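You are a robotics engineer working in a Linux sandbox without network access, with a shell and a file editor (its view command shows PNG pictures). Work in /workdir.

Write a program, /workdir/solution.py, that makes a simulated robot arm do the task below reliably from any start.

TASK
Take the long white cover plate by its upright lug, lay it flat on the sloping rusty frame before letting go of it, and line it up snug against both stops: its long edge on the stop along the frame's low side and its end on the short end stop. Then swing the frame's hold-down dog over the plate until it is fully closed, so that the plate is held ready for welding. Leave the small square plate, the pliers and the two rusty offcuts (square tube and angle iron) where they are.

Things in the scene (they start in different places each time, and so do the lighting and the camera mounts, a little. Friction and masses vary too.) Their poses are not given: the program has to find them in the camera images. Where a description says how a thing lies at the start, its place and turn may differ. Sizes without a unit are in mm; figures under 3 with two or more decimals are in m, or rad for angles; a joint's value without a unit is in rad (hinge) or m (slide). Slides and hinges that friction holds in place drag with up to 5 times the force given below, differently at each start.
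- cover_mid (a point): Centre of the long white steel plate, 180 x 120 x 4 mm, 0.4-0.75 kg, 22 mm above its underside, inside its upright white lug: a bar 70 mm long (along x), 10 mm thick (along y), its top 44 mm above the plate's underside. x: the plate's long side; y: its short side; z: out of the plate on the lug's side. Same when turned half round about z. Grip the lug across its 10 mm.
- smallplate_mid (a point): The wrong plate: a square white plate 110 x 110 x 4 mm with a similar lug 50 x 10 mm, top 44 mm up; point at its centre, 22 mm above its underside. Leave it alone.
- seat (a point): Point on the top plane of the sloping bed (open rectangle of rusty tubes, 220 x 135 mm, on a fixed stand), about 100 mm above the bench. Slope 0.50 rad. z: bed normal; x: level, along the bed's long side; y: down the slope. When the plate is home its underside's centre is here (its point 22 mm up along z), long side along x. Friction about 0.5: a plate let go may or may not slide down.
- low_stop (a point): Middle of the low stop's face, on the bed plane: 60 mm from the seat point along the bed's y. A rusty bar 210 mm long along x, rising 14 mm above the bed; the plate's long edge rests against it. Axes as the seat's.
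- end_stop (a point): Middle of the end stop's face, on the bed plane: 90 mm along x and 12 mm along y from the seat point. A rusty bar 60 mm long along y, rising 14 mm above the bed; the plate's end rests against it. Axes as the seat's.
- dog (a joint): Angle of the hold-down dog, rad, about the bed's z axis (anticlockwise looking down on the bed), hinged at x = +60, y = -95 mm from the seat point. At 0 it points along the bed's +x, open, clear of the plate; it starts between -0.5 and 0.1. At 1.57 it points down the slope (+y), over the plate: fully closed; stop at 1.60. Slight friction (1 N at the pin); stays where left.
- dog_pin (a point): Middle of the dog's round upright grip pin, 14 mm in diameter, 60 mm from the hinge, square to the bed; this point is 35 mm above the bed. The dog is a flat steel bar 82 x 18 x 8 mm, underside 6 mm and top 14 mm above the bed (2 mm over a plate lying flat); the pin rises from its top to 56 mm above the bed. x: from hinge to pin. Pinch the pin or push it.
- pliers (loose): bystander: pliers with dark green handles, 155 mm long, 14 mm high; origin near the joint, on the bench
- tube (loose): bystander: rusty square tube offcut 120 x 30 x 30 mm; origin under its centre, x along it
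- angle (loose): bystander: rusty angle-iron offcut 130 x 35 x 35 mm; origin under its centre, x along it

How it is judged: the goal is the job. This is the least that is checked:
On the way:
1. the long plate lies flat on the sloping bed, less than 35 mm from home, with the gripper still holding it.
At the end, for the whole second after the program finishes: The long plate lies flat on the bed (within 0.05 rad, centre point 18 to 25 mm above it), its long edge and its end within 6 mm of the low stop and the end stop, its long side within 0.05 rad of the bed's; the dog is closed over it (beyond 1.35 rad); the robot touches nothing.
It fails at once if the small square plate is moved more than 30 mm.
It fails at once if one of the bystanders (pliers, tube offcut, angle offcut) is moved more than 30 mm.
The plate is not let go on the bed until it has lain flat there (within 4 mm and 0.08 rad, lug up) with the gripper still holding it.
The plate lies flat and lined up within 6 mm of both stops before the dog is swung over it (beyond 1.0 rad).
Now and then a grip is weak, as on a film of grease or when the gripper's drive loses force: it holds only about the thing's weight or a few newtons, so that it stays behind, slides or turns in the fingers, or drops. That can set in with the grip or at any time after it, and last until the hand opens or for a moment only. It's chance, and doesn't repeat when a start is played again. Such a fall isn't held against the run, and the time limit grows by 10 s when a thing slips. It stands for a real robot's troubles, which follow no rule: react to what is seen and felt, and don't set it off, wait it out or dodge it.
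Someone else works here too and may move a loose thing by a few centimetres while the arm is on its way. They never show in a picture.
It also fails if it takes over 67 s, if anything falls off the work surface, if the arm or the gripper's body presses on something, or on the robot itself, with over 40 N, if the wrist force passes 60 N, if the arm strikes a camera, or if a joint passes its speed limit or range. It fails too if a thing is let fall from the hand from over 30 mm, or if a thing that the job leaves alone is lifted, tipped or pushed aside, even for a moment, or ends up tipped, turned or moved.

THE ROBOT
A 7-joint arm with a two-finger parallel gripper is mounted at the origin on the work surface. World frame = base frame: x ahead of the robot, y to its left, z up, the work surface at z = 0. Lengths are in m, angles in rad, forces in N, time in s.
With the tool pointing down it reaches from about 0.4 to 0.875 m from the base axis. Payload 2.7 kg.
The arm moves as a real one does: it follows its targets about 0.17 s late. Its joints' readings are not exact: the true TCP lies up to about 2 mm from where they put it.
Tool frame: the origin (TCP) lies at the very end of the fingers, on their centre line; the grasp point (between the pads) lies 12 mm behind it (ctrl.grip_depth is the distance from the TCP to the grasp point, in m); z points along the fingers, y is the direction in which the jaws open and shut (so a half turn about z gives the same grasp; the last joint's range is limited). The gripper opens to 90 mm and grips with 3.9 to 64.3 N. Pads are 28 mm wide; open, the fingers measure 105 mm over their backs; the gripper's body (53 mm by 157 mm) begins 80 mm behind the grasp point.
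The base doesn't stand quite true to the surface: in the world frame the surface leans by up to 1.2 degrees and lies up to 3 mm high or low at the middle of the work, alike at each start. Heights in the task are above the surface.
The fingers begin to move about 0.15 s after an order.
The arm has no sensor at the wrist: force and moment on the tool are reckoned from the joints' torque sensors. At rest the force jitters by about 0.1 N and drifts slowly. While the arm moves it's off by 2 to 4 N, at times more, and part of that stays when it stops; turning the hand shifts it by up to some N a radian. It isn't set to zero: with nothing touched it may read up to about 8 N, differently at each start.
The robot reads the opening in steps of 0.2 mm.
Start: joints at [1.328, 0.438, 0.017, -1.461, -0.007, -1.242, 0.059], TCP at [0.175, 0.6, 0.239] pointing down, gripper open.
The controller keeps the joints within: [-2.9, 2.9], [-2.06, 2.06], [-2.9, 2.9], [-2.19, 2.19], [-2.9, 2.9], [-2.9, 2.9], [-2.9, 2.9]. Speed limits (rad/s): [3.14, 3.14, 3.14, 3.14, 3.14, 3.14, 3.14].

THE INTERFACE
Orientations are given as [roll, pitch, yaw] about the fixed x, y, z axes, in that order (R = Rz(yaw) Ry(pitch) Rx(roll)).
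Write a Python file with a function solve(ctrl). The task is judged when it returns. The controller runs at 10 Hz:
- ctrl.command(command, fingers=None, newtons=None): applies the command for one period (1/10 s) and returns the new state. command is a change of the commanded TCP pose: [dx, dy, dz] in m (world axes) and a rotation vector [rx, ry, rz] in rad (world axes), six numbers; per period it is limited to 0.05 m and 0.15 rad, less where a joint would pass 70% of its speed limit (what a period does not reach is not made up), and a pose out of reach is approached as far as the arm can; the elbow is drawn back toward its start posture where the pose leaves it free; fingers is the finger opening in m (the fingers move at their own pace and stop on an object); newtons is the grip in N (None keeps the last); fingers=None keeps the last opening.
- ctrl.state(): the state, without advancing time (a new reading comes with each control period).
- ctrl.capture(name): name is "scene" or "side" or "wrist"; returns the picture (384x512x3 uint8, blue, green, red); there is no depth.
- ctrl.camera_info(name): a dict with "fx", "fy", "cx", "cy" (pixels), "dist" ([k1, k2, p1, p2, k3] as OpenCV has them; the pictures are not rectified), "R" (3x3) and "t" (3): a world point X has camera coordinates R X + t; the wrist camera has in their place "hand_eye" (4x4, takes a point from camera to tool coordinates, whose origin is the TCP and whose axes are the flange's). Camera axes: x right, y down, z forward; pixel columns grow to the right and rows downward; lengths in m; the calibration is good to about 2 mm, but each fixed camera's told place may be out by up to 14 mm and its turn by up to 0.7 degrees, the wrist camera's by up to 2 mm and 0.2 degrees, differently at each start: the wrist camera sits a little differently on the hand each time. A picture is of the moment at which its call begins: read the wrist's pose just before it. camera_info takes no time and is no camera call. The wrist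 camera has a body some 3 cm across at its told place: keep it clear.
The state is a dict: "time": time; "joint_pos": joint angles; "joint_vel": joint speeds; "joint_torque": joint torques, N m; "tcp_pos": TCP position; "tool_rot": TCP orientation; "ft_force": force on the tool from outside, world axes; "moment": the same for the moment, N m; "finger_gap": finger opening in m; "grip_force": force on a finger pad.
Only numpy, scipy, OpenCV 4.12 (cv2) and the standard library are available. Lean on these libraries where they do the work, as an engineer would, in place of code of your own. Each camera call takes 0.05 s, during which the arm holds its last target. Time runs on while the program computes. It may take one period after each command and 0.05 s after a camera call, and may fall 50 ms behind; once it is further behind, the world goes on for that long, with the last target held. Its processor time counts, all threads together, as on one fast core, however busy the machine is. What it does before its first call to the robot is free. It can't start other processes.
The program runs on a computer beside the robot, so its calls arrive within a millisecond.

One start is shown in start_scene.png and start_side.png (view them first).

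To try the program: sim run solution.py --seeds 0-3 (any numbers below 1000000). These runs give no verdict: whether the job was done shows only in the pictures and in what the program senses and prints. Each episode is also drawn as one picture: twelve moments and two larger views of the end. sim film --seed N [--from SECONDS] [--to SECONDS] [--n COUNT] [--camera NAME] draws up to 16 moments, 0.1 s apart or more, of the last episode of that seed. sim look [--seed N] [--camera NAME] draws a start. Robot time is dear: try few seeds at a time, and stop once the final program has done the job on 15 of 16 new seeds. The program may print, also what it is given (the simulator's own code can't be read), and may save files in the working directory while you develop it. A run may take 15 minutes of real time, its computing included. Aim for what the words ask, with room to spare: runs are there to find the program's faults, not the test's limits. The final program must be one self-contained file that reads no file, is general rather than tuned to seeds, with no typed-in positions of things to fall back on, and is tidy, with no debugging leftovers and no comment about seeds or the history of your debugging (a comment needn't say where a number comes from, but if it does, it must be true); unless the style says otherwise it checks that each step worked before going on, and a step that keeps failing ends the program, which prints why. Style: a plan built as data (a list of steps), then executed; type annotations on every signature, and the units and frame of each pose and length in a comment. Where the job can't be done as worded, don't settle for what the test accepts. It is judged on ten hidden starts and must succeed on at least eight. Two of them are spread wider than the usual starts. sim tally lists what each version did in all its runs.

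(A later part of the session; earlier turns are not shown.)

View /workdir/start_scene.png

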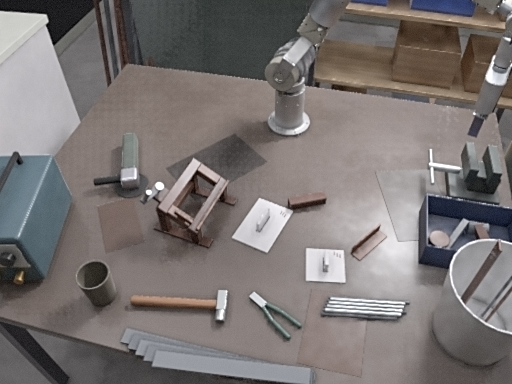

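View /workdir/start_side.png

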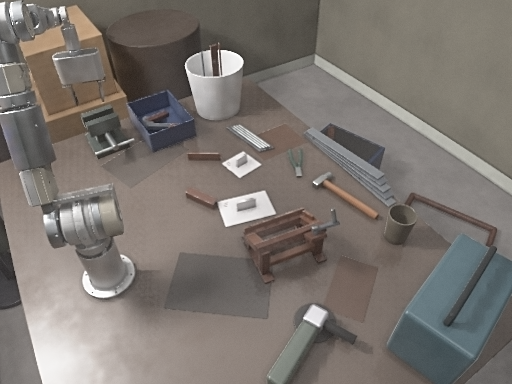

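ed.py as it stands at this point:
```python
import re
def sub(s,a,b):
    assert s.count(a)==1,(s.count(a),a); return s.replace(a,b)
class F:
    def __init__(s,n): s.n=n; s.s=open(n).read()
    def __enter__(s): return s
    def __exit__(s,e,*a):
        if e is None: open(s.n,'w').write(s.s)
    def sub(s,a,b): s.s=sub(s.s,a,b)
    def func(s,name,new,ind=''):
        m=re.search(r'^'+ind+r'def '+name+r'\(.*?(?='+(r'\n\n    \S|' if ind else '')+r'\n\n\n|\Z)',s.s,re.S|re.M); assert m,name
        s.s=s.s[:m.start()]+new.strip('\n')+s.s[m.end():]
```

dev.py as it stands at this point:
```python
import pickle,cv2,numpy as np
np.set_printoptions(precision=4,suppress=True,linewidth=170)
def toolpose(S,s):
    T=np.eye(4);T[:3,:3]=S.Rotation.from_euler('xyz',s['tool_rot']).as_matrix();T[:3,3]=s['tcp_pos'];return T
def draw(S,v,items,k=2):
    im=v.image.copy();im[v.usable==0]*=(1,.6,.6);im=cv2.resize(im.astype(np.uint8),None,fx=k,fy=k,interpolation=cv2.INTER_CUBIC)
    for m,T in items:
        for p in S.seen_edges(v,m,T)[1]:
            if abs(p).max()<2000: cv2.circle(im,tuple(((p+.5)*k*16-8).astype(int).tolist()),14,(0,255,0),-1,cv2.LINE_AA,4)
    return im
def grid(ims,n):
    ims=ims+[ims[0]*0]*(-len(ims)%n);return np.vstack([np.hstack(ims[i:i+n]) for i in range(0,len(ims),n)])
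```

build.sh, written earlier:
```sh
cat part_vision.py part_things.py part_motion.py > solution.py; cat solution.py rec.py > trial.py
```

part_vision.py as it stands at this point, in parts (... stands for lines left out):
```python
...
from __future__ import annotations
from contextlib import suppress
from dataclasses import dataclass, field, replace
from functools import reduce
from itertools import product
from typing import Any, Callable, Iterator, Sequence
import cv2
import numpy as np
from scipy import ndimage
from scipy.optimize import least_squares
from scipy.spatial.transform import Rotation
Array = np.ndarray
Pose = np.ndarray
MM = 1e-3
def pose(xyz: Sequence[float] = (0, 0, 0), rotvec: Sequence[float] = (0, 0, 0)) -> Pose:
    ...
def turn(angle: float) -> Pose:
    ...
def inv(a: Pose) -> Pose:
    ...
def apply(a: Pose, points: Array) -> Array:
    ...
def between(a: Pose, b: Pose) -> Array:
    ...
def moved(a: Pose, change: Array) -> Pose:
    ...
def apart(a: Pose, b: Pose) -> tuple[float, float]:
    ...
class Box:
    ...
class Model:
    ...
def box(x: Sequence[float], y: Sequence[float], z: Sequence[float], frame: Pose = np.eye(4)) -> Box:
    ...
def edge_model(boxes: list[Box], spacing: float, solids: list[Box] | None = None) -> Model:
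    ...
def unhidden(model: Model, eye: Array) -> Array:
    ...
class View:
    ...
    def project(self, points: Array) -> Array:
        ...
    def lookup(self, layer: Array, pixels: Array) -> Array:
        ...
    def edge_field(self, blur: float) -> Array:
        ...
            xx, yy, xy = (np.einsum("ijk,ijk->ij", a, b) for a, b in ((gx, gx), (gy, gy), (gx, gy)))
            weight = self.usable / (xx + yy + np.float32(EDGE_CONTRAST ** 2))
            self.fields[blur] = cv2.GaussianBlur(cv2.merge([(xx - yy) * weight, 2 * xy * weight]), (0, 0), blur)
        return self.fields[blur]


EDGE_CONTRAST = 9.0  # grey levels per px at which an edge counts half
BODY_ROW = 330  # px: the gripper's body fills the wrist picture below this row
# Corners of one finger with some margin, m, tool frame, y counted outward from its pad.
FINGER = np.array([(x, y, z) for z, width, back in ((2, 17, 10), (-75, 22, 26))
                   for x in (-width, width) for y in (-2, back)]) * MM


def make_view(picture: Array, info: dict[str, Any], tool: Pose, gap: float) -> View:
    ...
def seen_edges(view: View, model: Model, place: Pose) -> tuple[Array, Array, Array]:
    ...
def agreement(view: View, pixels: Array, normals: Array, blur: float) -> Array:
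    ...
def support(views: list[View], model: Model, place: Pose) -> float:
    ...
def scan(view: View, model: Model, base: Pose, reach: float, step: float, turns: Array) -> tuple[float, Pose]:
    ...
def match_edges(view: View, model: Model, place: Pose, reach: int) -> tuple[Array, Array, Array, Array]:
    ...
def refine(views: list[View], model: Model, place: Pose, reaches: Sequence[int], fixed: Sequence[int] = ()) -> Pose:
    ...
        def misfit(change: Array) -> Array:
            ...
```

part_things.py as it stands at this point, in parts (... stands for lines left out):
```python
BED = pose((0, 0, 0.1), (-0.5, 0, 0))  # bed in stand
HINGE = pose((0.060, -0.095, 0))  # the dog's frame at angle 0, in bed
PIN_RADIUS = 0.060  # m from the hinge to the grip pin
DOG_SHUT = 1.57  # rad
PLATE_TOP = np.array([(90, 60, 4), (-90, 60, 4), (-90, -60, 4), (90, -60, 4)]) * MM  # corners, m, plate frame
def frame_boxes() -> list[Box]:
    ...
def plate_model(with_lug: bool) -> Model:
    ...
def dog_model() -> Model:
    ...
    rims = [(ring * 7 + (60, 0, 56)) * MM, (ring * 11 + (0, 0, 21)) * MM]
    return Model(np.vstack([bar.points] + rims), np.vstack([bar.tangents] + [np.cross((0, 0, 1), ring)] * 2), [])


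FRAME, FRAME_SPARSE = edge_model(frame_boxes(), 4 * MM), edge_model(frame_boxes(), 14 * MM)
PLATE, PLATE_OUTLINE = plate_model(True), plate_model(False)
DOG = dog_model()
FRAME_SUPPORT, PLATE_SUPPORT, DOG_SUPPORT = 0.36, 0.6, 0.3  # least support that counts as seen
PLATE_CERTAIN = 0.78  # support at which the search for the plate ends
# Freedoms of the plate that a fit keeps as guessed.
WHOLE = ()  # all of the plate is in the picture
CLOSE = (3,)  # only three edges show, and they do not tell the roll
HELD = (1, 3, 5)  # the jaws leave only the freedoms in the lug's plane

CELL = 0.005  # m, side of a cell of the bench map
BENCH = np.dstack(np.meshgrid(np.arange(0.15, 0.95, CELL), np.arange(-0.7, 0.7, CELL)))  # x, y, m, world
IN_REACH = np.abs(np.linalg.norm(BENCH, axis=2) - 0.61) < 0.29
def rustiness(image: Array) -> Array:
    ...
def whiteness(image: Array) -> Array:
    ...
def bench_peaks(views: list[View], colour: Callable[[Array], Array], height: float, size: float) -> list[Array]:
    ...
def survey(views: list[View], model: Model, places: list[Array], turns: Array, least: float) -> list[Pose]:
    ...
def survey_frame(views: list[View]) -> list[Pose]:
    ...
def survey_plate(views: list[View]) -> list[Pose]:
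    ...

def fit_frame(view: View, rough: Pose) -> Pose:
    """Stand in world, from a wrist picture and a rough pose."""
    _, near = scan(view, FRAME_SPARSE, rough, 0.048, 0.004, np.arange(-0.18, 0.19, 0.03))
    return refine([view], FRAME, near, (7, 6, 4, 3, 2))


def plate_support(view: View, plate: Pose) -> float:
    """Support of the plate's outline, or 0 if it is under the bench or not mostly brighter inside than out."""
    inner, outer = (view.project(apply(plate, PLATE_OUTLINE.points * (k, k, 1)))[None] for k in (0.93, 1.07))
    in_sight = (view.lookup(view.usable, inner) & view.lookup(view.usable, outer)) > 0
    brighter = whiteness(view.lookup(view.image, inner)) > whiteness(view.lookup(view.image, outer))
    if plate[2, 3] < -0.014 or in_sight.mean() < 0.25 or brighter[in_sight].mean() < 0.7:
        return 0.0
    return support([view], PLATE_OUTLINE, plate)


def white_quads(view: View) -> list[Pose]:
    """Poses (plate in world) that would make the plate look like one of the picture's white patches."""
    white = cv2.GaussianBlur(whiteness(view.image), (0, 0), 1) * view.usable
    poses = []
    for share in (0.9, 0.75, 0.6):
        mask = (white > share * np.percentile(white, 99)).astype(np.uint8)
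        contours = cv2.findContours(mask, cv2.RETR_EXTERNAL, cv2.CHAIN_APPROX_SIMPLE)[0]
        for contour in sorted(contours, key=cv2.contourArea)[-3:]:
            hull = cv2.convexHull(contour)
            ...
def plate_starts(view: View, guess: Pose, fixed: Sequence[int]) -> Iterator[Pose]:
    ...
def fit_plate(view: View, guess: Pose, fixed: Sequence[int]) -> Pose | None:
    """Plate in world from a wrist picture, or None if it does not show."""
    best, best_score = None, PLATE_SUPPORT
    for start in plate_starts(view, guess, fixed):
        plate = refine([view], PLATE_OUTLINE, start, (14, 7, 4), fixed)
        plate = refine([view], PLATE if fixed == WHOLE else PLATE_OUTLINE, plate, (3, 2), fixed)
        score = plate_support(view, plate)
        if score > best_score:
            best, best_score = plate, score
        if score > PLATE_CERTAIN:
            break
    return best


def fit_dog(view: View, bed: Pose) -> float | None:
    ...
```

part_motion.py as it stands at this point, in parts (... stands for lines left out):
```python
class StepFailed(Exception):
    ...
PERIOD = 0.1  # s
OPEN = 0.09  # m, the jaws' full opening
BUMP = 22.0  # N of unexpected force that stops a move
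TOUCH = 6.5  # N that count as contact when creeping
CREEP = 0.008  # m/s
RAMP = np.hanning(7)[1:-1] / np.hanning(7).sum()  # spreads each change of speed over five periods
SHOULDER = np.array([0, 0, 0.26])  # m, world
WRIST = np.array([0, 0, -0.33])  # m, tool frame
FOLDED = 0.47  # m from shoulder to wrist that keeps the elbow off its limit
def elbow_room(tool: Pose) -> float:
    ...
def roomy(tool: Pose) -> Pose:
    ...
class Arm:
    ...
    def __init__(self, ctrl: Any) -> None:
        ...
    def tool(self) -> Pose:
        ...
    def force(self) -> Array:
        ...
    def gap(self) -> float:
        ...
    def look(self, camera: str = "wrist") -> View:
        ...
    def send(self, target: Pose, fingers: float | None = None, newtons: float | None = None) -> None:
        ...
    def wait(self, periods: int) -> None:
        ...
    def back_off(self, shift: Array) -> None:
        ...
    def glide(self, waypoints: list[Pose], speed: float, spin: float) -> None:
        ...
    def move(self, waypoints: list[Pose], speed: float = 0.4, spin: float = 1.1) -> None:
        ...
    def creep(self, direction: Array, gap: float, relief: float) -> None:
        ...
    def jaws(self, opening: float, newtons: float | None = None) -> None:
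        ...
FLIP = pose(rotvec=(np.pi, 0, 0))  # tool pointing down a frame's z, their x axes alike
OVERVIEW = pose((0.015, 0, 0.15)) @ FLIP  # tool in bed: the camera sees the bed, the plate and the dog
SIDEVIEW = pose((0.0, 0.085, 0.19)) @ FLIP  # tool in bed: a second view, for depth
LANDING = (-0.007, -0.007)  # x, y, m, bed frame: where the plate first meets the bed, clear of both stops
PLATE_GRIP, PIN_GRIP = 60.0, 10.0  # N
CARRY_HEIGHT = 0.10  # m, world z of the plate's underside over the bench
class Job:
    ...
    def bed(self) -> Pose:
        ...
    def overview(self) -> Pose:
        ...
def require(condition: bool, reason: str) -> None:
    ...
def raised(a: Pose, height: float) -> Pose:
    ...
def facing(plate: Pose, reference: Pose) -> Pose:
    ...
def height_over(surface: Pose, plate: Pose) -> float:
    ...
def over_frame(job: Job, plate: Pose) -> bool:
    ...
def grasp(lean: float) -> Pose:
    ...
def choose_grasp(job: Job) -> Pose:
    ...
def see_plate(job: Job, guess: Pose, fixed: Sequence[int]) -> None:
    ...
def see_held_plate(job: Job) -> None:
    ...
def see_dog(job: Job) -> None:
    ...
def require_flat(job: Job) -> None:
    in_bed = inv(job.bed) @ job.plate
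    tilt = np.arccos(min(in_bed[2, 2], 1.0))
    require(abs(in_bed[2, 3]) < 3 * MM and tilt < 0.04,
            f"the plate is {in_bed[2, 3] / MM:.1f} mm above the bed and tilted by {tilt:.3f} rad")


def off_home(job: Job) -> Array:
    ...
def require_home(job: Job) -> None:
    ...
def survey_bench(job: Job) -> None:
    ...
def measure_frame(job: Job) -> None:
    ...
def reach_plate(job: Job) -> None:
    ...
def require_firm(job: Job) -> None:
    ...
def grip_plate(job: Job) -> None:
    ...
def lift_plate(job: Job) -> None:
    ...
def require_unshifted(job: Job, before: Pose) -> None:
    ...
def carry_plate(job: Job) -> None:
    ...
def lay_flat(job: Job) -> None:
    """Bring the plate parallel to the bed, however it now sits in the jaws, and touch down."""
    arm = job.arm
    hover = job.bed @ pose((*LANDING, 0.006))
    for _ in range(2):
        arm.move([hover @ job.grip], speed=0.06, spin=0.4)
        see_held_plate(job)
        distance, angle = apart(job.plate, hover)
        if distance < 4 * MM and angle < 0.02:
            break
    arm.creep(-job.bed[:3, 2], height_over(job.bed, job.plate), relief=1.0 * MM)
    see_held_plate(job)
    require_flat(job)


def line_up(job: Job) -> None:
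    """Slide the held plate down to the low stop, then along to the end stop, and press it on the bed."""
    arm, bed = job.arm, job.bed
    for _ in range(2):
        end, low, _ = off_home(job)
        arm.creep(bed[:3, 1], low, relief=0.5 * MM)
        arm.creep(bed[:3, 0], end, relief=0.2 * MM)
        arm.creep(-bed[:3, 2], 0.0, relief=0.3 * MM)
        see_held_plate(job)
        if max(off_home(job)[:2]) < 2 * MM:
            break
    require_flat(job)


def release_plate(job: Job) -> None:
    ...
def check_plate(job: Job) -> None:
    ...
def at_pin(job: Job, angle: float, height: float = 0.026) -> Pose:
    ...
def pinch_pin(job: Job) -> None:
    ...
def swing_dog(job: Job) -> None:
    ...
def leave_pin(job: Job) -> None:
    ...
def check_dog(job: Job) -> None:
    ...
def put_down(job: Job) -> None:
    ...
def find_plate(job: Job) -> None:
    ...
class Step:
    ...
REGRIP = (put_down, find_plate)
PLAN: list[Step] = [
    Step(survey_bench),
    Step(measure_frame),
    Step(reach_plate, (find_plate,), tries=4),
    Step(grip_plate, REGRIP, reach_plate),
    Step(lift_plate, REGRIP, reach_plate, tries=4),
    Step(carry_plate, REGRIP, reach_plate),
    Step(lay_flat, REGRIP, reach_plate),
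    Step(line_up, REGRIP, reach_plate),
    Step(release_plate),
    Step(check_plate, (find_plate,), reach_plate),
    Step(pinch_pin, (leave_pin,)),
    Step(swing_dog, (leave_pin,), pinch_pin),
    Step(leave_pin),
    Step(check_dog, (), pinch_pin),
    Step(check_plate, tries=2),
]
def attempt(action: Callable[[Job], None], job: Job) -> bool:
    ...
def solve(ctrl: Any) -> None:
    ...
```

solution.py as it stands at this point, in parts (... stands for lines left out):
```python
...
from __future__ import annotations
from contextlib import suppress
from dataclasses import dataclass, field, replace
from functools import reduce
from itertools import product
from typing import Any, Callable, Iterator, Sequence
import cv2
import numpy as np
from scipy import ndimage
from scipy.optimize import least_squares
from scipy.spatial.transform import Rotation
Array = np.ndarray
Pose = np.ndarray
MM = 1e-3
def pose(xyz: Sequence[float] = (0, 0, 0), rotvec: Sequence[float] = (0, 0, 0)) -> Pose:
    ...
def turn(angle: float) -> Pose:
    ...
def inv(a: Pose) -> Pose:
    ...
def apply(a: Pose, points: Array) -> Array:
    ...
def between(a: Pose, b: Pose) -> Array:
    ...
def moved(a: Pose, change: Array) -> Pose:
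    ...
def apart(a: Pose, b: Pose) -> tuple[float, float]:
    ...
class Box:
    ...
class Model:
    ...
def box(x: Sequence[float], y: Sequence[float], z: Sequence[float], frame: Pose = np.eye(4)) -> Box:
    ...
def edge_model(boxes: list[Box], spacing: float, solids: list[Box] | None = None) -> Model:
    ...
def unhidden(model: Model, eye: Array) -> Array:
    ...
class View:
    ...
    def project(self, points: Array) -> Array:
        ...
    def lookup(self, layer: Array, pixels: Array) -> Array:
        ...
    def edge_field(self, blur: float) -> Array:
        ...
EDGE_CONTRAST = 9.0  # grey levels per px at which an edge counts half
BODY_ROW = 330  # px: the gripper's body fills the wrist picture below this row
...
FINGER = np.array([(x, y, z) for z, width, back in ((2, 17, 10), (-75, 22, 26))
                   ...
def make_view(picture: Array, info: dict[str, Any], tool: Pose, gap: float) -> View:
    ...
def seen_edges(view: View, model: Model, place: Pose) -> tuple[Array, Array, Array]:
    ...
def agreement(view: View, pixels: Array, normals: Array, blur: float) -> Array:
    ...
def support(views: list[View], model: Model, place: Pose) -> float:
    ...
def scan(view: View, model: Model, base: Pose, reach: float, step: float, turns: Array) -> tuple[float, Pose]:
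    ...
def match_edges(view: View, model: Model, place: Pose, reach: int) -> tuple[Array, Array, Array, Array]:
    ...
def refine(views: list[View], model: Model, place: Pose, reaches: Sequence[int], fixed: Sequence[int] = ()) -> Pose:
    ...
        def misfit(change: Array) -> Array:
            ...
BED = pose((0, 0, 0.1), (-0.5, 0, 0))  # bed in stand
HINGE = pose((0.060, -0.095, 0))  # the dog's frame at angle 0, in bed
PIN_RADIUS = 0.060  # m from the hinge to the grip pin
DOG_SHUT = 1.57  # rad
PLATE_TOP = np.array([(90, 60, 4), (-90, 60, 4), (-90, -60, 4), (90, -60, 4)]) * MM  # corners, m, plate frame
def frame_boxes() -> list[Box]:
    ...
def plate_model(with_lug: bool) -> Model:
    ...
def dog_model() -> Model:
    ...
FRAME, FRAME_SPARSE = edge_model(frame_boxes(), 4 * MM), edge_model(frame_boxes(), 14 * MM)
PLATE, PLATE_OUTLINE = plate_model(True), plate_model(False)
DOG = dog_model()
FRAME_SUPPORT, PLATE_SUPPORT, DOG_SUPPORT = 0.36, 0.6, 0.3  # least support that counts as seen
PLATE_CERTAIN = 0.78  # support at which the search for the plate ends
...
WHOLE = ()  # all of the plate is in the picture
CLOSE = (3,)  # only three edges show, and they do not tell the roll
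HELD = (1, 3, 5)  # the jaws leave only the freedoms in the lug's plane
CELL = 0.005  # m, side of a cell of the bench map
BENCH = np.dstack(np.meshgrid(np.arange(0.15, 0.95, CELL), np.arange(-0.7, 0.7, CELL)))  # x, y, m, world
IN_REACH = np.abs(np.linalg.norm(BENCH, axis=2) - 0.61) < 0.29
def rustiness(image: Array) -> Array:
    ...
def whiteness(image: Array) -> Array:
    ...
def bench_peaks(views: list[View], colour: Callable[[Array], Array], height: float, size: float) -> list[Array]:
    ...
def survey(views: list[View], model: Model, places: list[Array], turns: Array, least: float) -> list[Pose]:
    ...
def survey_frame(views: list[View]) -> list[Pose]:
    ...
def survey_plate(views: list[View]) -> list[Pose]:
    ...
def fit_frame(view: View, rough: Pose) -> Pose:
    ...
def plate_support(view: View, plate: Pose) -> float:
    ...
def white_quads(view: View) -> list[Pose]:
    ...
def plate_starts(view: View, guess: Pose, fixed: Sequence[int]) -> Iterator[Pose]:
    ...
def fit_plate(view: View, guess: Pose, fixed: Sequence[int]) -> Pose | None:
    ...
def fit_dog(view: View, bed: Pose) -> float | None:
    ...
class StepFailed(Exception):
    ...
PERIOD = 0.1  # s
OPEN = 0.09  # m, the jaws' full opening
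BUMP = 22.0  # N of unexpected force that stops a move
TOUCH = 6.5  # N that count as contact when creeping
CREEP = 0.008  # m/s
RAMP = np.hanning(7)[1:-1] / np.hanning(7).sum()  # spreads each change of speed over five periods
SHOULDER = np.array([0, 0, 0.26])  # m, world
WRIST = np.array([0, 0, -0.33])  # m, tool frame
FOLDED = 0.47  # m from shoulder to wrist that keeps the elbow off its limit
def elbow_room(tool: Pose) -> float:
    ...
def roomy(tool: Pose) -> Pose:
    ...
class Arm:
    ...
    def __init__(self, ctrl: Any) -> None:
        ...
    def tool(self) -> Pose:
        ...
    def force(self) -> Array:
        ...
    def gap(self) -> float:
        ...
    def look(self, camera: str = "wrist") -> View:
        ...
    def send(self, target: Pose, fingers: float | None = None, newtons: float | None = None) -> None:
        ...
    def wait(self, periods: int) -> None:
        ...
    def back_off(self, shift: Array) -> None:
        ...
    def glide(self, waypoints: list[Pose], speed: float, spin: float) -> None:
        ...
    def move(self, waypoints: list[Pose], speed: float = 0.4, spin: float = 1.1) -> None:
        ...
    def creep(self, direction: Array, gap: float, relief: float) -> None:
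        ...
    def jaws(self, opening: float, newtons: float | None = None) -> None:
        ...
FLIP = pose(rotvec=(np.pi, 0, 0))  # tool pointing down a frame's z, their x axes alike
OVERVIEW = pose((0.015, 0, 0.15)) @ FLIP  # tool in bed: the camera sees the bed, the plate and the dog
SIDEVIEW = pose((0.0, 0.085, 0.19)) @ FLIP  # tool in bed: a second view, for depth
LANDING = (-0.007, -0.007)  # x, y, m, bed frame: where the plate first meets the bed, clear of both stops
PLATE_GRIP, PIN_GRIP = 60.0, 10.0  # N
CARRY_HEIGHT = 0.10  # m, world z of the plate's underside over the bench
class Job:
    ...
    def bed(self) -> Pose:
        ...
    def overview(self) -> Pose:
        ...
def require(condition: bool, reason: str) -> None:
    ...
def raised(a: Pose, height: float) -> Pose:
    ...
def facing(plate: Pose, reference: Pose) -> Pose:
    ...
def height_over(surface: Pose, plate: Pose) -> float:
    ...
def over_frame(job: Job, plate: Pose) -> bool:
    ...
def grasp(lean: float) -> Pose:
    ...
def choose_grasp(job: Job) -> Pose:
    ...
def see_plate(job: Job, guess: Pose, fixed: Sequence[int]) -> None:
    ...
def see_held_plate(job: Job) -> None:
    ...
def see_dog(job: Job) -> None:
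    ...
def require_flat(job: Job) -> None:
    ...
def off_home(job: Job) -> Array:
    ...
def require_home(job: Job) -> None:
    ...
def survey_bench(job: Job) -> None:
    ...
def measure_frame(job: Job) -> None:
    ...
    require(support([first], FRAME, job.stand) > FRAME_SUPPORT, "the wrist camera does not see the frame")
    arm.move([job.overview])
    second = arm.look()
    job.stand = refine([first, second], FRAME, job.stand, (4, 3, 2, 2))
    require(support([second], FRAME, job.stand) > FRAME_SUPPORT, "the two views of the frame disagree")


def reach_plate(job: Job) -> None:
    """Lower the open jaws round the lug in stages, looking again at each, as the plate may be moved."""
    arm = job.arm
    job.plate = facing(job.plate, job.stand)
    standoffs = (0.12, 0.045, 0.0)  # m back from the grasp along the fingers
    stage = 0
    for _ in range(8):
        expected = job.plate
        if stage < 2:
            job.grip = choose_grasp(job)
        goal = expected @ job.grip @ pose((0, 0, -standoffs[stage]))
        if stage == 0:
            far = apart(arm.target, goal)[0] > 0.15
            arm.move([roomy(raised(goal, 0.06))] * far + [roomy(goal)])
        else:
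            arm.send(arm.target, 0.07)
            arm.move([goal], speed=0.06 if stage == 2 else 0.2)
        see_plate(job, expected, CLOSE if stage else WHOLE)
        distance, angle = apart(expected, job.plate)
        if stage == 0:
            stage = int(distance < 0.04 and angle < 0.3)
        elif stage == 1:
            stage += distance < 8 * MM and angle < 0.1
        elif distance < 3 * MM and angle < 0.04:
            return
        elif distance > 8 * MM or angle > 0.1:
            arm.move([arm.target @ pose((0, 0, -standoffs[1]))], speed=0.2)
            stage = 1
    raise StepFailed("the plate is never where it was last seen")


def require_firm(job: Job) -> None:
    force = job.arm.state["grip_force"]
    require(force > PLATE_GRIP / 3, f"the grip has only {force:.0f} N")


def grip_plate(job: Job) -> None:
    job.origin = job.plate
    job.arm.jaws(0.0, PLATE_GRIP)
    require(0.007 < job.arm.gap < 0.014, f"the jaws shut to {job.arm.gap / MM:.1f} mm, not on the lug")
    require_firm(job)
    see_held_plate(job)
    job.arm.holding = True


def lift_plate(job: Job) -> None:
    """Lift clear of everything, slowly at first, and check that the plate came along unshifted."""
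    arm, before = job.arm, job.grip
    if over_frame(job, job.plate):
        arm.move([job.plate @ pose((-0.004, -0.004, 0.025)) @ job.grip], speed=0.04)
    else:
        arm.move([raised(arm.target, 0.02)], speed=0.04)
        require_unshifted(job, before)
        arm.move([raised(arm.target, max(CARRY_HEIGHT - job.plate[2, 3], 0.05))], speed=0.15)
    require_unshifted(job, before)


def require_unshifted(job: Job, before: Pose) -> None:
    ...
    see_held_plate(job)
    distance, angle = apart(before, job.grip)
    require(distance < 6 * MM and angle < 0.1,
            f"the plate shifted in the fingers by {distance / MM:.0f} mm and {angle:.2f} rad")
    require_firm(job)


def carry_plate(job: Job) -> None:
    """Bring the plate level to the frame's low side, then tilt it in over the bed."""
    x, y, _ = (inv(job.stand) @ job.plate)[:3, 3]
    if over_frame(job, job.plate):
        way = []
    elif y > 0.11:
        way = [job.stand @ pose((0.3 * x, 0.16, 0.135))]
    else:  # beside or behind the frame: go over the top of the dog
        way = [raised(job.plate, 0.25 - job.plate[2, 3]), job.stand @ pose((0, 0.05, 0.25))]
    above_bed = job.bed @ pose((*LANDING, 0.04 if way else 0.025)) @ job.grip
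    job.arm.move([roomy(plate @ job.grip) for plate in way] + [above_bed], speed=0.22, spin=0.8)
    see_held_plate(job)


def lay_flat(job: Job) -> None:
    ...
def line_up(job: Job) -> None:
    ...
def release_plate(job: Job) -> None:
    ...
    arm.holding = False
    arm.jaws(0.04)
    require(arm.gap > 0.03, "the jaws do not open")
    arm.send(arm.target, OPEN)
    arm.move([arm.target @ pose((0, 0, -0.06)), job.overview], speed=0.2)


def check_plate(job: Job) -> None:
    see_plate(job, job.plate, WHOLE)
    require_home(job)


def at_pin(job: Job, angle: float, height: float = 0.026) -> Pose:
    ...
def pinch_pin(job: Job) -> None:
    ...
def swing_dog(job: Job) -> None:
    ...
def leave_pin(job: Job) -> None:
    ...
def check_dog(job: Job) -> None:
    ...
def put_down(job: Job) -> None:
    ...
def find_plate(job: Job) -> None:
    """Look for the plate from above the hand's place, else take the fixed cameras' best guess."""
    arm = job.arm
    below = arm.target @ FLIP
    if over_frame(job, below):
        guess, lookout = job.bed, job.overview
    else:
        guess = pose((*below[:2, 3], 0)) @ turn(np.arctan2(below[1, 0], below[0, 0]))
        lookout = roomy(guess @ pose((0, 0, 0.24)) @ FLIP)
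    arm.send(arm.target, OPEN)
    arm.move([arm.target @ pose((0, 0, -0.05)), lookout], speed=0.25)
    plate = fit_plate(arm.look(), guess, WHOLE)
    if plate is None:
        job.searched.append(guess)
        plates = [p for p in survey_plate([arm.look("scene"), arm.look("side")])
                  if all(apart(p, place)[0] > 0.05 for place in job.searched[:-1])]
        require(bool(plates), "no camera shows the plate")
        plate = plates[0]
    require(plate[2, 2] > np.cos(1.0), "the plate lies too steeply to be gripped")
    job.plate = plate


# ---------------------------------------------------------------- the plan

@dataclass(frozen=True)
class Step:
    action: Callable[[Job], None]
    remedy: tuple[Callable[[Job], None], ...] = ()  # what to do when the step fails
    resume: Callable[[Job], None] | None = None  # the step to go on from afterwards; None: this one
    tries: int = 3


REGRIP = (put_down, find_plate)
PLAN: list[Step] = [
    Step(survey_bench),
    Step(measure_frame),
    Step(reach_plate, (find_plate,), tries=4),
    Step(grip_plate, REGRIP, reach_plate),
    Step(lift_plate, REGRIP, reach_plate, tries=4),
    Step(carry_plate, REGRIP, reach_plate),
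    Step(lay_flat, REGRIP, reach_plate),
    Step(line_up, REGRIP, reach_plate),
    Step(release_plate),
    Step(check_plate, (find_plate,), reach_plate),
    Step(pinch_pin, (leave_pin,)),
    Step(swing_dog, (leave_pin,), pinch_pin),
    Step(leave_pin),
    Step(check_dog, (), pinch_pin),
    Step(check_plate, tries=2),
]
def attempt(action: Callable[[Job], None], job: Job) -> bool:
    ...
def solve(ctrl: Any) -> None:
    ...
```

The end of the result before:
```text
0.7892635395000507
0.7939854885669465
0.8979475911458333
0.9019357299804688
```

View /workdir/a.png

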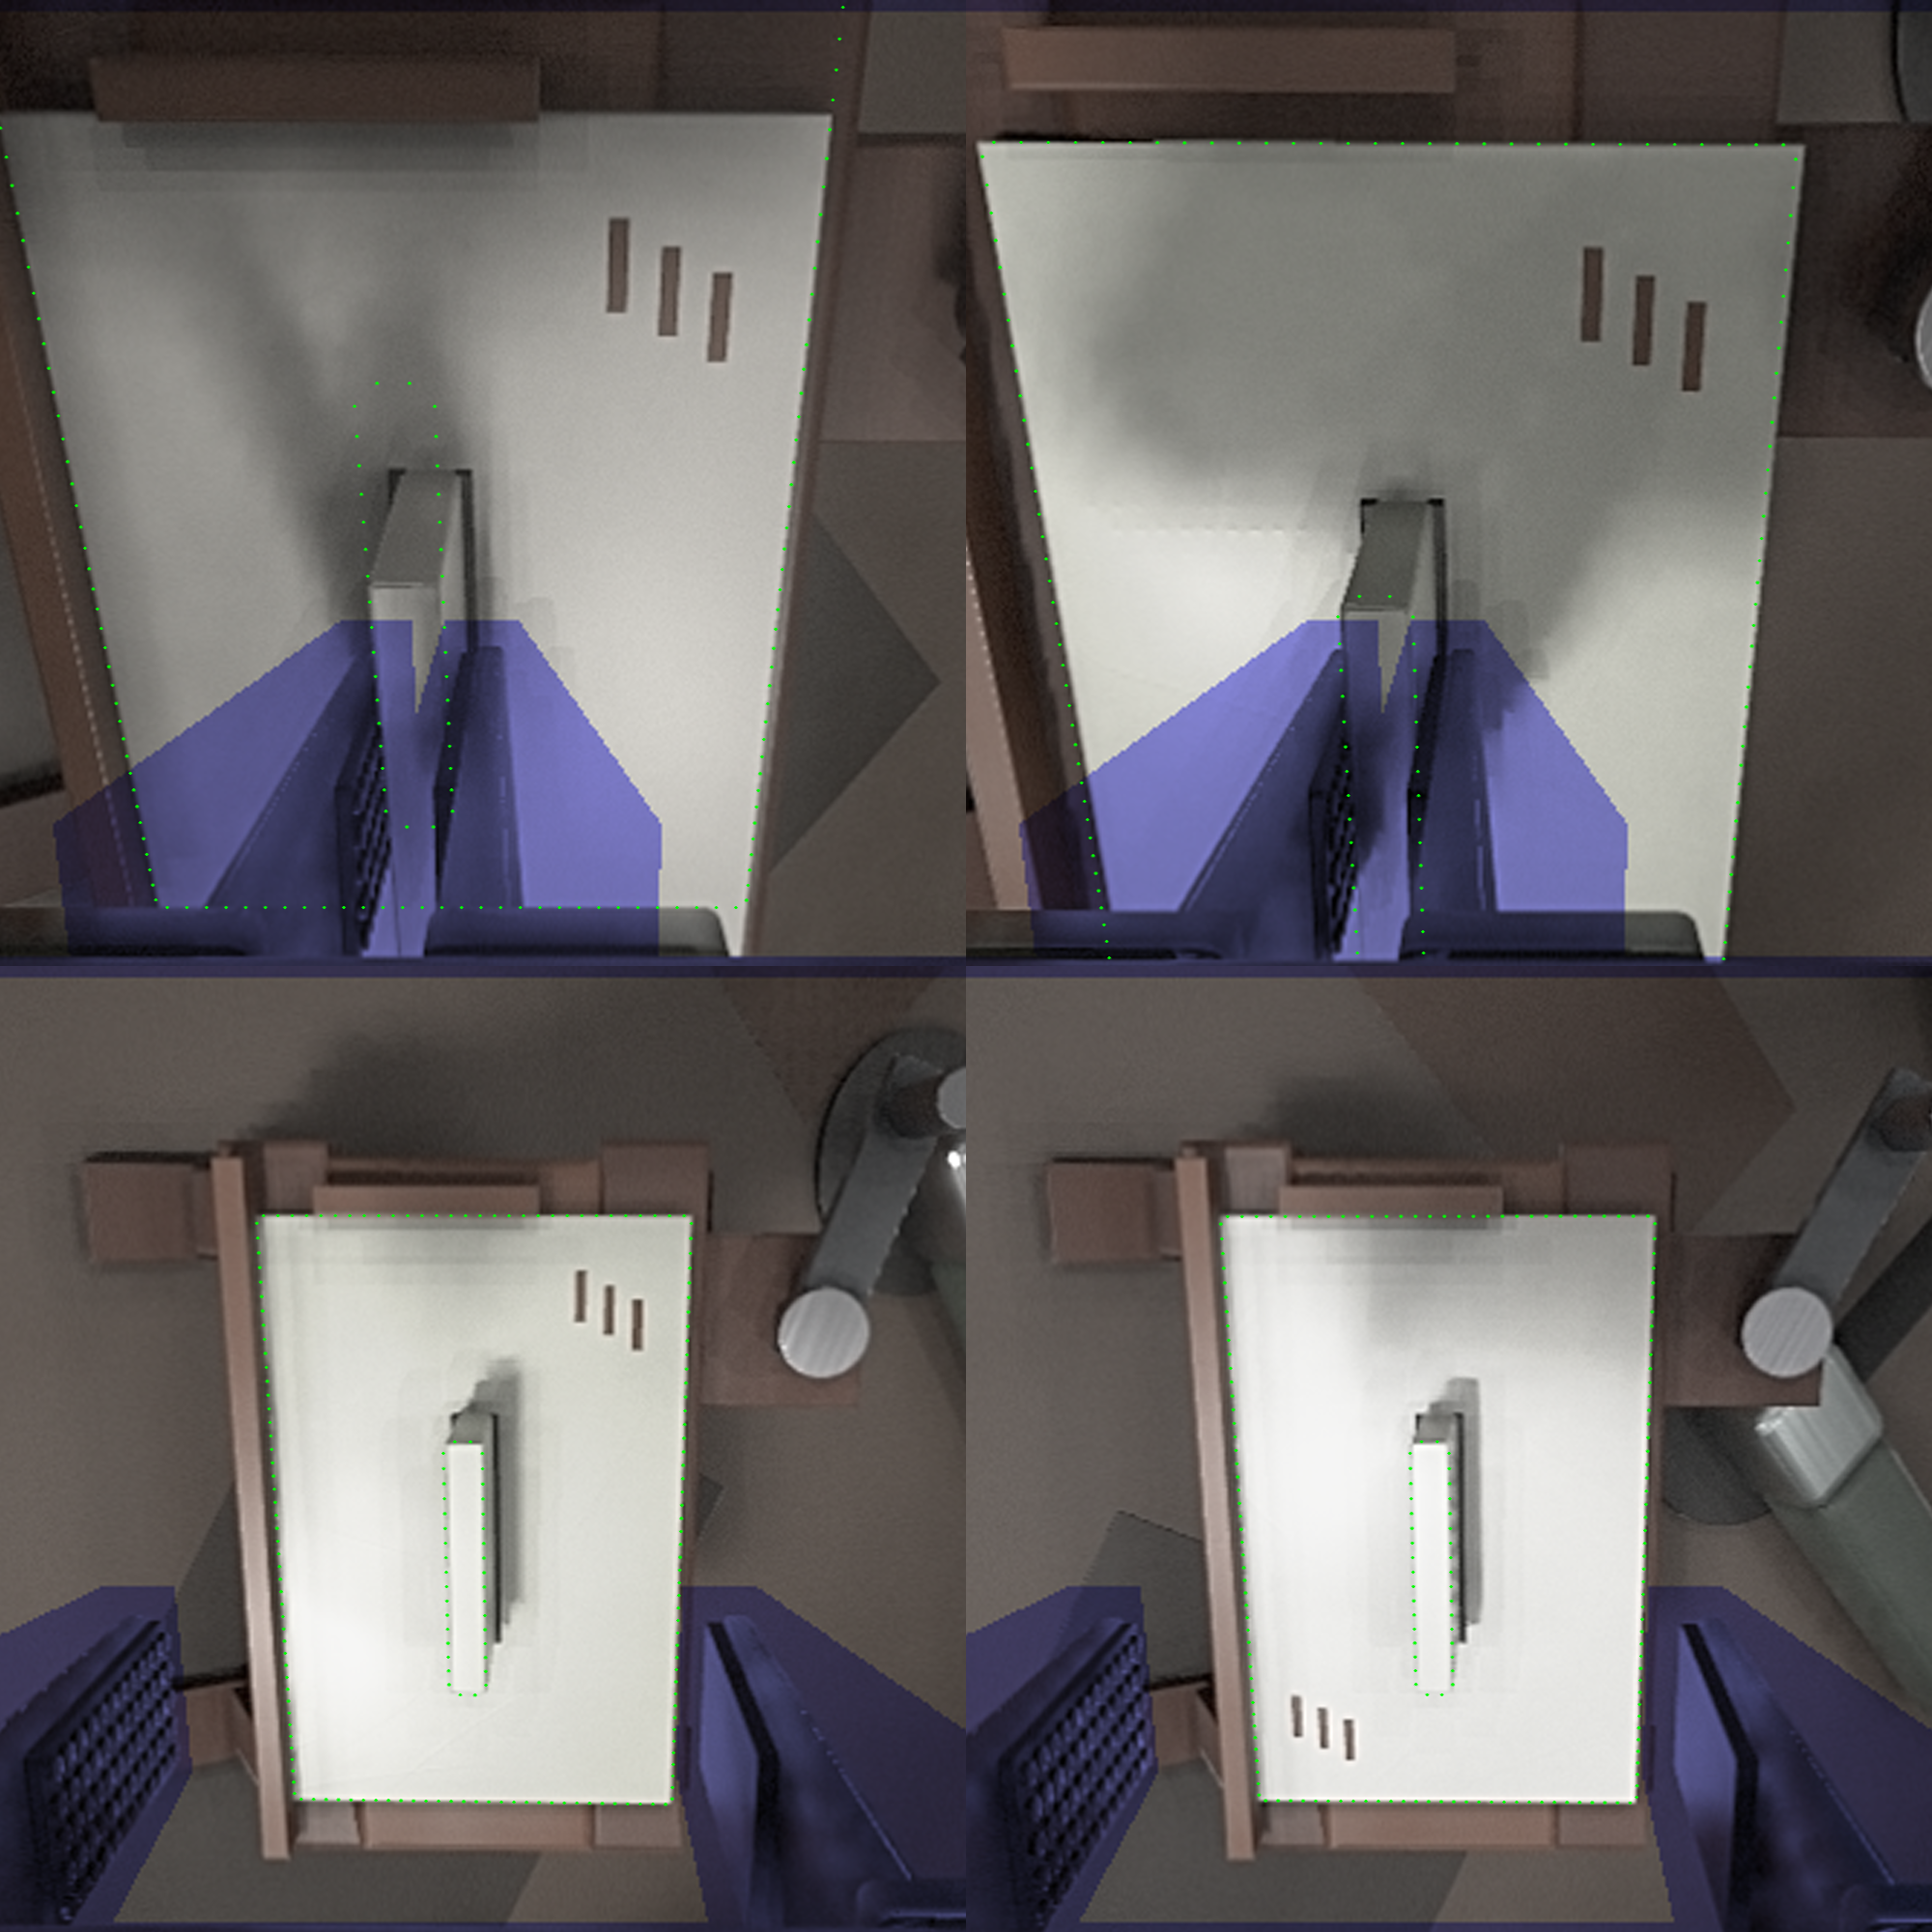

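```bash
cd /workdir; python3 - <<'E'
from ed import F
with F('part_vision.py') as f:
    f.sub("BODY_ROW = 330","BODY_ROW = 312")
with F('part_things.py') as f:
    f.func('plate_support','''
def plate_support(view: View, plate: Pose) -> float:
    """Support of the plate's outline, its worst side counting half; 0 unless three sides are in sight."""
    points, pixels, normals = seen_edges(view, PLATE_OUTLINE, plate)
    if plate[2, 3] < -0.014 or not len(points):  # a smaller plate would seem to lie under the bench
        return 0.0
    inner, outer = (view.project(apply(plate, points * (k, k, 1)))[None] for k in (0.93, 1.07))
    brighter = (whiteness(view.lookup(view.image, inner)) > whiteness(view.lookup(view.image, outer)))[0]
    in_sight = view.lookup(view.usable, pixels[None])[0] > 0
    agrees = agreement(view, pixels[None], normals, 0.7)[0] * brighter
    sides = [in_sight & np.isclose(points[:, axis], corner[axis]) for corner in PLATE_TOP[::2] for axis in (0, 1)]
    scores = [agrees[side].mean() for side in sides if side.sum() >= 16]
    return float(np.mean(scores) + min(scores)) / 2 if len(scores) >= 3 else 0.0
''')
    f.sub("= 0.36, 0.6, 0.3","= 0.36, 0.45, 0.3"); f.sub("PLATE_CERTAIN = 0.78","PLATE_CERTAIN = 0.65")
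    f.sub('''    best, best_score = None, PLATE_SUPPORT
''','''    if fixed == HELD:  # a narrow search first, which the stops' shadows cannot lead astray
        plate = refine([view], PLATE_OUTLINE, guess, (2, 2), fixed)
        if plate_support(view, plate) > PLATE_CERTAIN:
            return plate
    best, best_score = None, PLATE_SUPPORT
''')
E
sh build.sh; cat > t5.py <<'E'
import solution as S,time,sys,glob
from solution import *
from dev import *
np.set_printoptions(precision=1)
for f in sorted(glob.glob('d/r_*.pkl'))[-int(sys.argv[1]):]:
    L=pickle.load(open(f,'rb'));print(f);stand=L['steps'][1][3];g=None;first=True
    for n,st,im,cur in L['caps']:
        if n!='wrist':continue
        T=toolpose(S,st);v=make_view(im,L['info'][n],T,st['finger_gap']);step=[s for s in L['steps'] if s[0]==cur and s[2]>=st['time']-.01][0]
        if cur=='grip_plate':g=step[5]
        if cur in('lift_plate','carry_plate','lay_flat','line_up'):
            p=fit_plate(v,T@inv(g),HELD);g=inv(p)@T;print('  ',cur,between(grasp(0),g)[[0,2,4]]*1e3,'%.2f'%plate_support(v,p))
        if cur=='check_plate' or (cur=='reach_plate' and first):
            first=False;ref=stand@BED if cur=='check_plate' else stand
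            p=fit_plate(v,step[4],WHOLE);q=refine([v],PLATE_OUTLINE,p,(4,3,2,2));print('  ',cur,(inv(ref)@p)[:2,2]*1e3,(inv(ref)@q)[:2,2]*1e3,'%.2f'%plate_support(v,p))
E
python3 t5.py 6
```

```text
d/r_21398068.pkl
   reach_plate [-7.6  4. ] [-1.2 -2.5] 0.94
   lift_plate [ 0.1  0.9 -6. ] 0.93
   carry_plate [  0.5   4.7 -15.6] 0.92
   lay_flat [  0.4   4.7 -16. ] 0.93
   lay_flat [  0.5   4.5 -15.2] 0.92
   lay_flat [  0.4   4.7 -12.1] 0.94
   line_up [  0.3   5.  -23.7] 0.82
   check_plate [-2.8 -4.7] [-3.2 16.7] 0.90
   check_plate [-4. -4.] [-4.1  6.9] 0.77
d/r_21398220.pkl
   reach_plate [-17.3   6.6] [-14.6  12.9] 0.89
   lift_plate [-0.2 -1.  -1.2] 0.73
   carry_plate [-0.2 -1.3  0.7] 0.66
   lay_flat [-0.2 -1.3  0.5] 0.67
   lay_flat [-0.2 -1.6 -0.6] 0.65
   lay_flat [-0.4 -0.3  2.4] 0.91
   line_up [-0.5  0.1  0.4] 0.76
   check_plate [-4.9  2.1] [-5.5 13.2] 0.87
   check_plate [-5.1  3.4] [-5.8 18.3] 0.84
d/r_21441612.pkl
   reach_plate [-11.3   1.8] [-8.1  4.5] 0.88
   lift_plate [ -4.3   3.4 199.3] 0.90
   lift_plate [ -5.4   8.8 188. ] 0.88
   carry_plate [ -5.5   8.5 190.5] 0.89
   lay_flat [ -5.5   8.4 190.3] 0.89
   lay_flat [ -5.5   8.6 189.6] 0.91
   line_up [ -5.7   9.  197.7] 0.58
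   check_plate [-5.7 -2.1] [-5.8  3.5] 0.83
   check_plate [-6.5 -0.8] [-5.3 13.3] 0.78
d/r_21441645.pkl
   reach_plate [-13.4  15.3] [-9.9 13.1] 0.92
   lift_plate [ -2.4   3.1 141.1] 0.92
   lift_plate [ -2.4   3.3 143.8] 0.84
   carry_plate [ -2.4   3.3 144. ] 0.90
   lay_flat [ -2.5   3.  144.1] 0.92
   lay_flat [ -2.2   4.5 138.9] 0.65
   line_up [ -1.8   2.6 109.5] 0.60
   check_plate [-1.4 29.1] [ 0.4 23.2] 0.88
   check_plate [ 1.3 26.8] [ 1.8 23.5] 0.79
d/r_21441669.pkl
   reach_plate [-9.6 16.8] [-12.4  12.1] 0.89
   lift_plate [-0.2 -0.4 -8.5] 0.89
   lift_plate [ -0.2  -0.4 -10.2] 0.83
   carry_plate [-0.2 -0.6 -6.1] 0.93
   lay_flat [-0.2 -0.8 -5.8] 0.93
   lay_flat [-0.2 -0.6 -8.6] 0.93
   line_up [ -0.1  -0.5 -13.5] 0.84
   check_plate [-0.8 15.5] [-0.7 18.7] 0.84
   check_plate [-0.2  5.3] [-0.3  9.6] 0.83
d/r_21441713.pkl
   reach_plate [-7.8  4. ] [-8.6  3.5] 0.93
   lift_plate [ -2.8   1.8 144.3] 0.92
   lift_plate [ -2.8   1.8 142.6] 0.92
   carry_plate [ -2.8   1.8 144.9] 0.82
   lay_flat [ -2.8   1.7 144.8] 0.91
   lay_flat [ -2.8   1.8 142.3] 0.89
   line_up [ -1.9   2.2 140.4] 0.64
   check_plate [ 0.8 -1.6] [0.9 2.4] 0.80
   check_plate [ 1.6 -2.7] [1.5 1.7] 0.79
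```

```bash
cd /workdir; python3 - <<'E'
from ed import F
with F('part_things.py') as f:
    f.sub("agrees = agreement(view, pixels[None], normals, 0.7)[0] * brighter","agrees = agreement(view, np.array([pixels + k * normals for k in (-1, 0, 1)]), normals, 0.7).max(0) * brighter")
    f.sub("PLATE_CERTAIN = 0.65","PLATE_CERTAIN = 0.7")
    f.sub("= 0.36, 0.45, 0.3","= 0.36, 0.48, 0.3")
with F('part_motion.py') as f:
    f.sub("hover = job.bed @ pose((*LANDING, 0.006))","hover = job.bed @ pose((*LANDING, 0.010))  # just above the stops' shadows")
    f.sub("abs(in_bed[2, 3]) < 3 * MM and tilt < 0.04","abs(in_bed[2, 3]) < 3 * MM and tilt < 0.055")
    f.sub("if max(off_home(job)[:2]) < 2 * MM:","if np.abs(off_home(job)[:2]).max() < 2.5 * MM:")
E
sh build.sh; python3 t5.py 6 | grep -E "line_up|check|pkl"
cat > inj.py <<'E'

_cmd0=_C.command
_INJ={'left':None}
def _cmd(s,c,**k):
    if _INJ['left'] is None and _LOG.get('cur')==STEP:
        p=apply(inv(_LOG['steps'][1][3]),s.c.state()['tcp_pos'])
        if COND(p): _INJ['left']=4;print('INJECT',s.c.state()['time'],p)
    if _INJ['left'] is not None and _INJ['left']>=0:
        k['fingers']=0.013 if _INJ['left']>0 else 0.0;_INJ['left']-=1
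    return _cmd0(s,c,**k)
_C.command=_cmd
E
mk(){ (cat trial.py; echo "STEP='$2'; COND=lambda p:$3"; cat inj.py) > $1; }
mk drop_a.py carry_plate "p[1]<0.33"; mk drop_b.py carry_plate "p[1]<0.17"; mk drop_c.py carry_plate "p[1]<0.07"
sim run drop_a.py --seeds 125; sim run drop_b.py --seeds 2; sim run drop_c.py --seeds 3
```

```text
d/r_21398068.pkl
   line_up [  0.3   5.  -23.7] 0.85
   check_plate [-2.8 -4.7] [-3.2 16.7] 0.91
   check_plate [-4. -4.] [-4.1  6.9] 0.81
d/r_21398220.pkl
   line_up [-0.5  0.1  0.4] 0.77
   check_plate [-4.9  2.1] [-5.5 13.2] 0.87
   check_plate [-5.1  3.4] [-5.8 18.3] 0.84
d/r_21441612.pkl
   line_up [ -5.7   9.  197.7] 0.59
   check_plate [-5.7 -2.1] [-5.8  3.5] 0.83
   check_plate [-6.5 -0.8] [-5.3 13.3] 0.80
d/r_21441645.pkl
   line_up [ -2.2   4.7 144.4] 0.74
   check_plate [-1.4 29.1] [ 0.4 23.2] 0.88
   check_plate [ 1.3 26.8] [ 1.8 23.5] 0.80
d/r_21441669.pkl
   line_up [ -0.1  -0.5 -13.5] 0.88
   check_plate [-0.8 15.5] [-0.7 18.7] 0.85
   check_plate [-0.2  5.3] [-0.3  9.6] 0.84
d/r_21441713.pkl
   line_up [ -2.8   2.1 140.2] 0.76
   check_plate [ 0.8 -1.6] [0.9 2.4] 0.80
   check_plate [ 1.6 -2.7] [1.5 1.7] 0.80
seed 125: ran (53.18 s, 1.43 s of it while the program computed)
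  peaks (forces smoothed over 0.04 s; joint_speed as a share of its limit): {'wrist_N': 20.89, 'joint_speed': 0.35}; upsets: ['cover was moved 32 mm at 6.4 s']
  printed:
      11.1 grip_plate inbed [94.9, 615.9, 215.2, 454.6, 222.1, -908.2] grip [0, 2, -1, 0, -10, 1] gf 60
      13.6 lift_plate inbed [93.9, 566.1, 305.4, 456.9, 225.3, -907.3] grip [0, 2, -1, 0, -14, 1] gf 60
    INJECT 15.5583 [0.05197223 0.325113   0.13500743]
    16.3 s, carry_plate: the plate slipped out of the fingers
      16.3 carry_plate inbed [93.9, 566.1, 305.4, 456.9, 225.3, -907.3] grip [0, 2, -1, 0, -14, 1] gf 0
      18.4 find_plate inbed [45.2, 276.1, 33.0, 485.7, 18.2, -139.8] grip [0, 2, -1, 0, -14, 1] gf 0
      23.6 grip_plate inbed [46.3, 275.2, 31.4, 495.7, 27.1, -133.5] grip [-1, 3, 1, 0, -7, 0] gf 60
      26.1 lift_plate inbed [46.1, 227.5, 117.7, 496.0, 25.3, -134.5] grip [-1, 3, 1, 0, -6, 0] gf 60
      28.2 carry_plate inbed [-6.4, -7.6, 42.3, 0.8, -0.8, -1.6] grip [-1, 3, 0, 0, -8, 0] gf 60
      31.6 lay_flat inbed [-6.4, -7.1, -0.8, -0.6, 2.0, 0.4] grip [-1, 3, 0, 0, -12, 0] gf 60
      36.4 line_up inbed [0.8, 0.6, -0.9, -0.2, 5.1, -0.2] grip [-1, 3, 1, 0, -8, 0] gf 60
      38.7 check_plate inbed [0.0, -0.0, -1.3, -3.6, -0.7, -0.4] grip [-1, 3, 1, 0, -8, 0] gf 0
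      42.5 pinch_pin dog -0.46
      51.8 check_dog dog 1.60
      51.8 check_plate inbed [0.0, -0.1, -1.1, -5.4, -0.7, -0.1] grip [-1, 3, 1, 0, -8, 0] gf 0
    Done: the plate is home and the dog is shut at 1.60 rad.
    d/r_21453031.pkl
seed 125 drawn, picture: /workdir/pics/film_11_125.png
1 run
seed 2: stopped at 67.00 s: out of time (67.0 s, 3.98 s of it while the program computed)
  peaks (forces smoothed over 0.04 s; joint_speed as a share of its limit): {'wrist_N': 29.26, 'joint_speed': 0.35}; upsets: ['cover was moved 19 mm at 6.1 s']
  printed:
      10.6 grip_plate inbed [55.9, 334.0, 64.5, 477.3, 167.9, -664.2] grip [0, 2, 0, 0, -12, 1] gf 60
      13.1 lift_plate inbed [54.9, 285.6, 152.8, 477.9, 166.6, -662.8] grip [0, 2, 0, 0, -11, 1] gf 60
    INJECT 14.3333 [0.02125486 0.16933911 0.14449243]
    15.0 s, carry_plate: the plate slipped out of the fingers
      15.0 carry_plate inbed [54.9, 285.6, 152.8, 477.9, 166.6, -662.8] grip [0, 2, 0, 0, -11, 1] gf 0
      18.0 find_plate inbed [-2.7, 185.7, -17.7, 509.2, 28.6, -145.5] grip [0, 2, 0, 0, -11, 1] gf 0
      23.4 grip_plate inbed [-8.6, 165.7, -22.1, 424.6, 40.9, -125.8] grip [0, 2, 1, 0, -14, 1] gf 60
      25.8 lift_plate inbed [-9.6, 119.4, 59.7, 423.7, 41.4, -124.9] grip [0, 2, 1, 0, -15, 1] gf 60
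      27.6 carry_plate inbed [-5.8, -7.4, 42.0, 1.1, -4.4, -1.5] grip [0, 2, 1, 0, -14, 1] gf 60
      30.9 lay_flat inbed [-6.8, -6.1, -0.4, 0.6, 0.4, 1.9] grip [0, 2, 1, 0, -16, 1] gf 60
    35.9 s, line_up: the plate is -1.2 mm above the bed and tilted by 0.082 rad
      35.9 line_up inbed [0.9, 1.6, -1.2, 0.7, 81.7, 0.0] grip [-1, 2, 1, 0, -93, 1] gf 60
      39.3 find_plate inbed [-2.6, -0.5, -7.0, -37.5, 11.9, 4.8] grip [-1, 2, 1, 0, -91, 1] gf 0
      43.7 grip_plate inbed [-1.8, -0.6, 0.2, -31.9, 3.0, 1.3] grip [2, 2, -5, 0, -7, 1] gf 60
      45.2 lift_plate inbed [-4.4, -5.1, 25.6, -32.8, 3.5, -0.7] grip [-1, 2, -5, 0, -7, 1] gf 60
      45.9 carry_plate inbed [-6.8, -7.2, 26.2, -1.1, -1.3, -0.3] grip [-1, 2, -5, 0, -7, 1] gf 60
      49.0 lay_flat inbed [-6.6, -7.2, -1.7, -0.9, 10.5, 2.6] grip [-1, 2, -4, 0, -20, 1] gf 60
    53.9 s, line_up: the plate is -0.9 mm above the bed and tilted by 0.103 rad
      53.9 line_up inbed [-1.3, 2.1, -0.9, 0.2, 102.5, 0.7] grip [0, 2, -4, 0, -104, 1] gf 60
      58.7 find_plate inbed [-0.2, -0.7, -5.6, -35.3, 39.6, 11.3] grip [0, 2, -4, 0, -104, 1] gf 0
      63.2 grip_plate inbed [0.5, -0.5, 0.4, -36.7, 3.0, 1.9] grip [-3, 2, -5, 0, -3, 1] gf 60
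      64.6 lift_plate inbed [-4.5, -5.1, 25.7, -37.8, 6.4, -0.4] grip [-3, 2, -4, 0, -7, 1] gf 59
      65.3 carry_plate inbed [-7.3, -7.3, 26.2, -1.4, 0.7, -0.4] grip [-3, 2, -4, 0, -8, 1] gf 59
    d/r_21458104.pkl
seed 2 drawn, picture: /workdir/pics/film_12_2.png
1 run
seed 3: ran (55.22 s, 2.82 s of it while the program computed)
  peaks (forces smoothed over 0.04 s; joint_speed as a share of its limit): {'wrist_N': 21.21, 'joint_speed': 0.36}; upsets: ['cover was moved 25 mm at 6.0 s']
  printed:
      11.1 grip_plate inbed [179.5, 545.3, 181.1, 481.5, -99.4, 365.3] grip [-2, 2, 2, 0, 91, 0] gf 60
      13.6 lift_plate inbed [178.6, 494.6, 270.8, 479.0, -99.3, 365.4] grip [-2, 2, 2, 0, 90, 0] gf 60
    INJECT 16.5583 [0.00411004 0.0515572  0.14939394]
    17.1 s, carry_plate: the wrist camera does not see the long plate
      17.1 carry_plate inbed [178.6, 494.6, 270.8, 479.0, -99.3, 365.4] grip [-2, 2, 2, 0, 90, 0] gf 0
    17.9 s, put_down: the plate slipped out of the fingers
      17.9 put_down inbed [178.6, 494.6, 270.8, 479.0, -99.3, 365.4] grip [-2, 2, 2, 0, 90, 0] gf 0
      20.8 find_plate inbed [7.3, 183.6, -18.7, 506.4, -13.9, 0.9] grip [-2, 2, 2, 0, 90, 0] gf 0
      26.0 grip_plate inbed [-1.0, 182.1, -17.1, 492.7, -8.7, 9.2] grip [-2, 2, 3, 0, 142, -1] gf 60
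      28.4 lift_plate inbed [-1.8, 135.8, 65.4, 491.9, -4.8, 10.1] grip [-3, 2, 6, 0, 138, -1] gf 60
      30.2 carry_plate inbed [-5.8, -7.0, 42.1, 0.9, -4.9, -0.6] grip [-3, 2, 6, 0, 140, -1] gf 60
      33.4 lay_flat inbed [-6.7, -7.0, 0.2, -0.4, 5.2, 0.0] grip [-3, 2, 7, 0, 133, -1] gf 60
      38.5 line_up inbed [0.7, 1.2, 0.1, -1.4, 16.6, 1.4] grip [-3, 2, 7, 0, 126, -1] gf 60
      40.6 check_plate inbed [0.4, -0.1, -0.4, -2.4, 1.1, -0.2] grip [-3, 2, 7, 0, 126, -1] gf 0
      44.6 pinch_pin dog -0.14
      53.8 check_dog dog 1.60
      53.8 check_plate inbed [0.3, -0.1, -0.2, -11.8, -1.9, 0.1] grip [-3, 2, 7, 0, 126, -1] gf 0
    Done: the plate is home and the dog is shut at 1.60 rad.
    d/r_21462455.pkl
seed 3 drawn, picture: /workdir/pics/film_13_3.png
1 run
```

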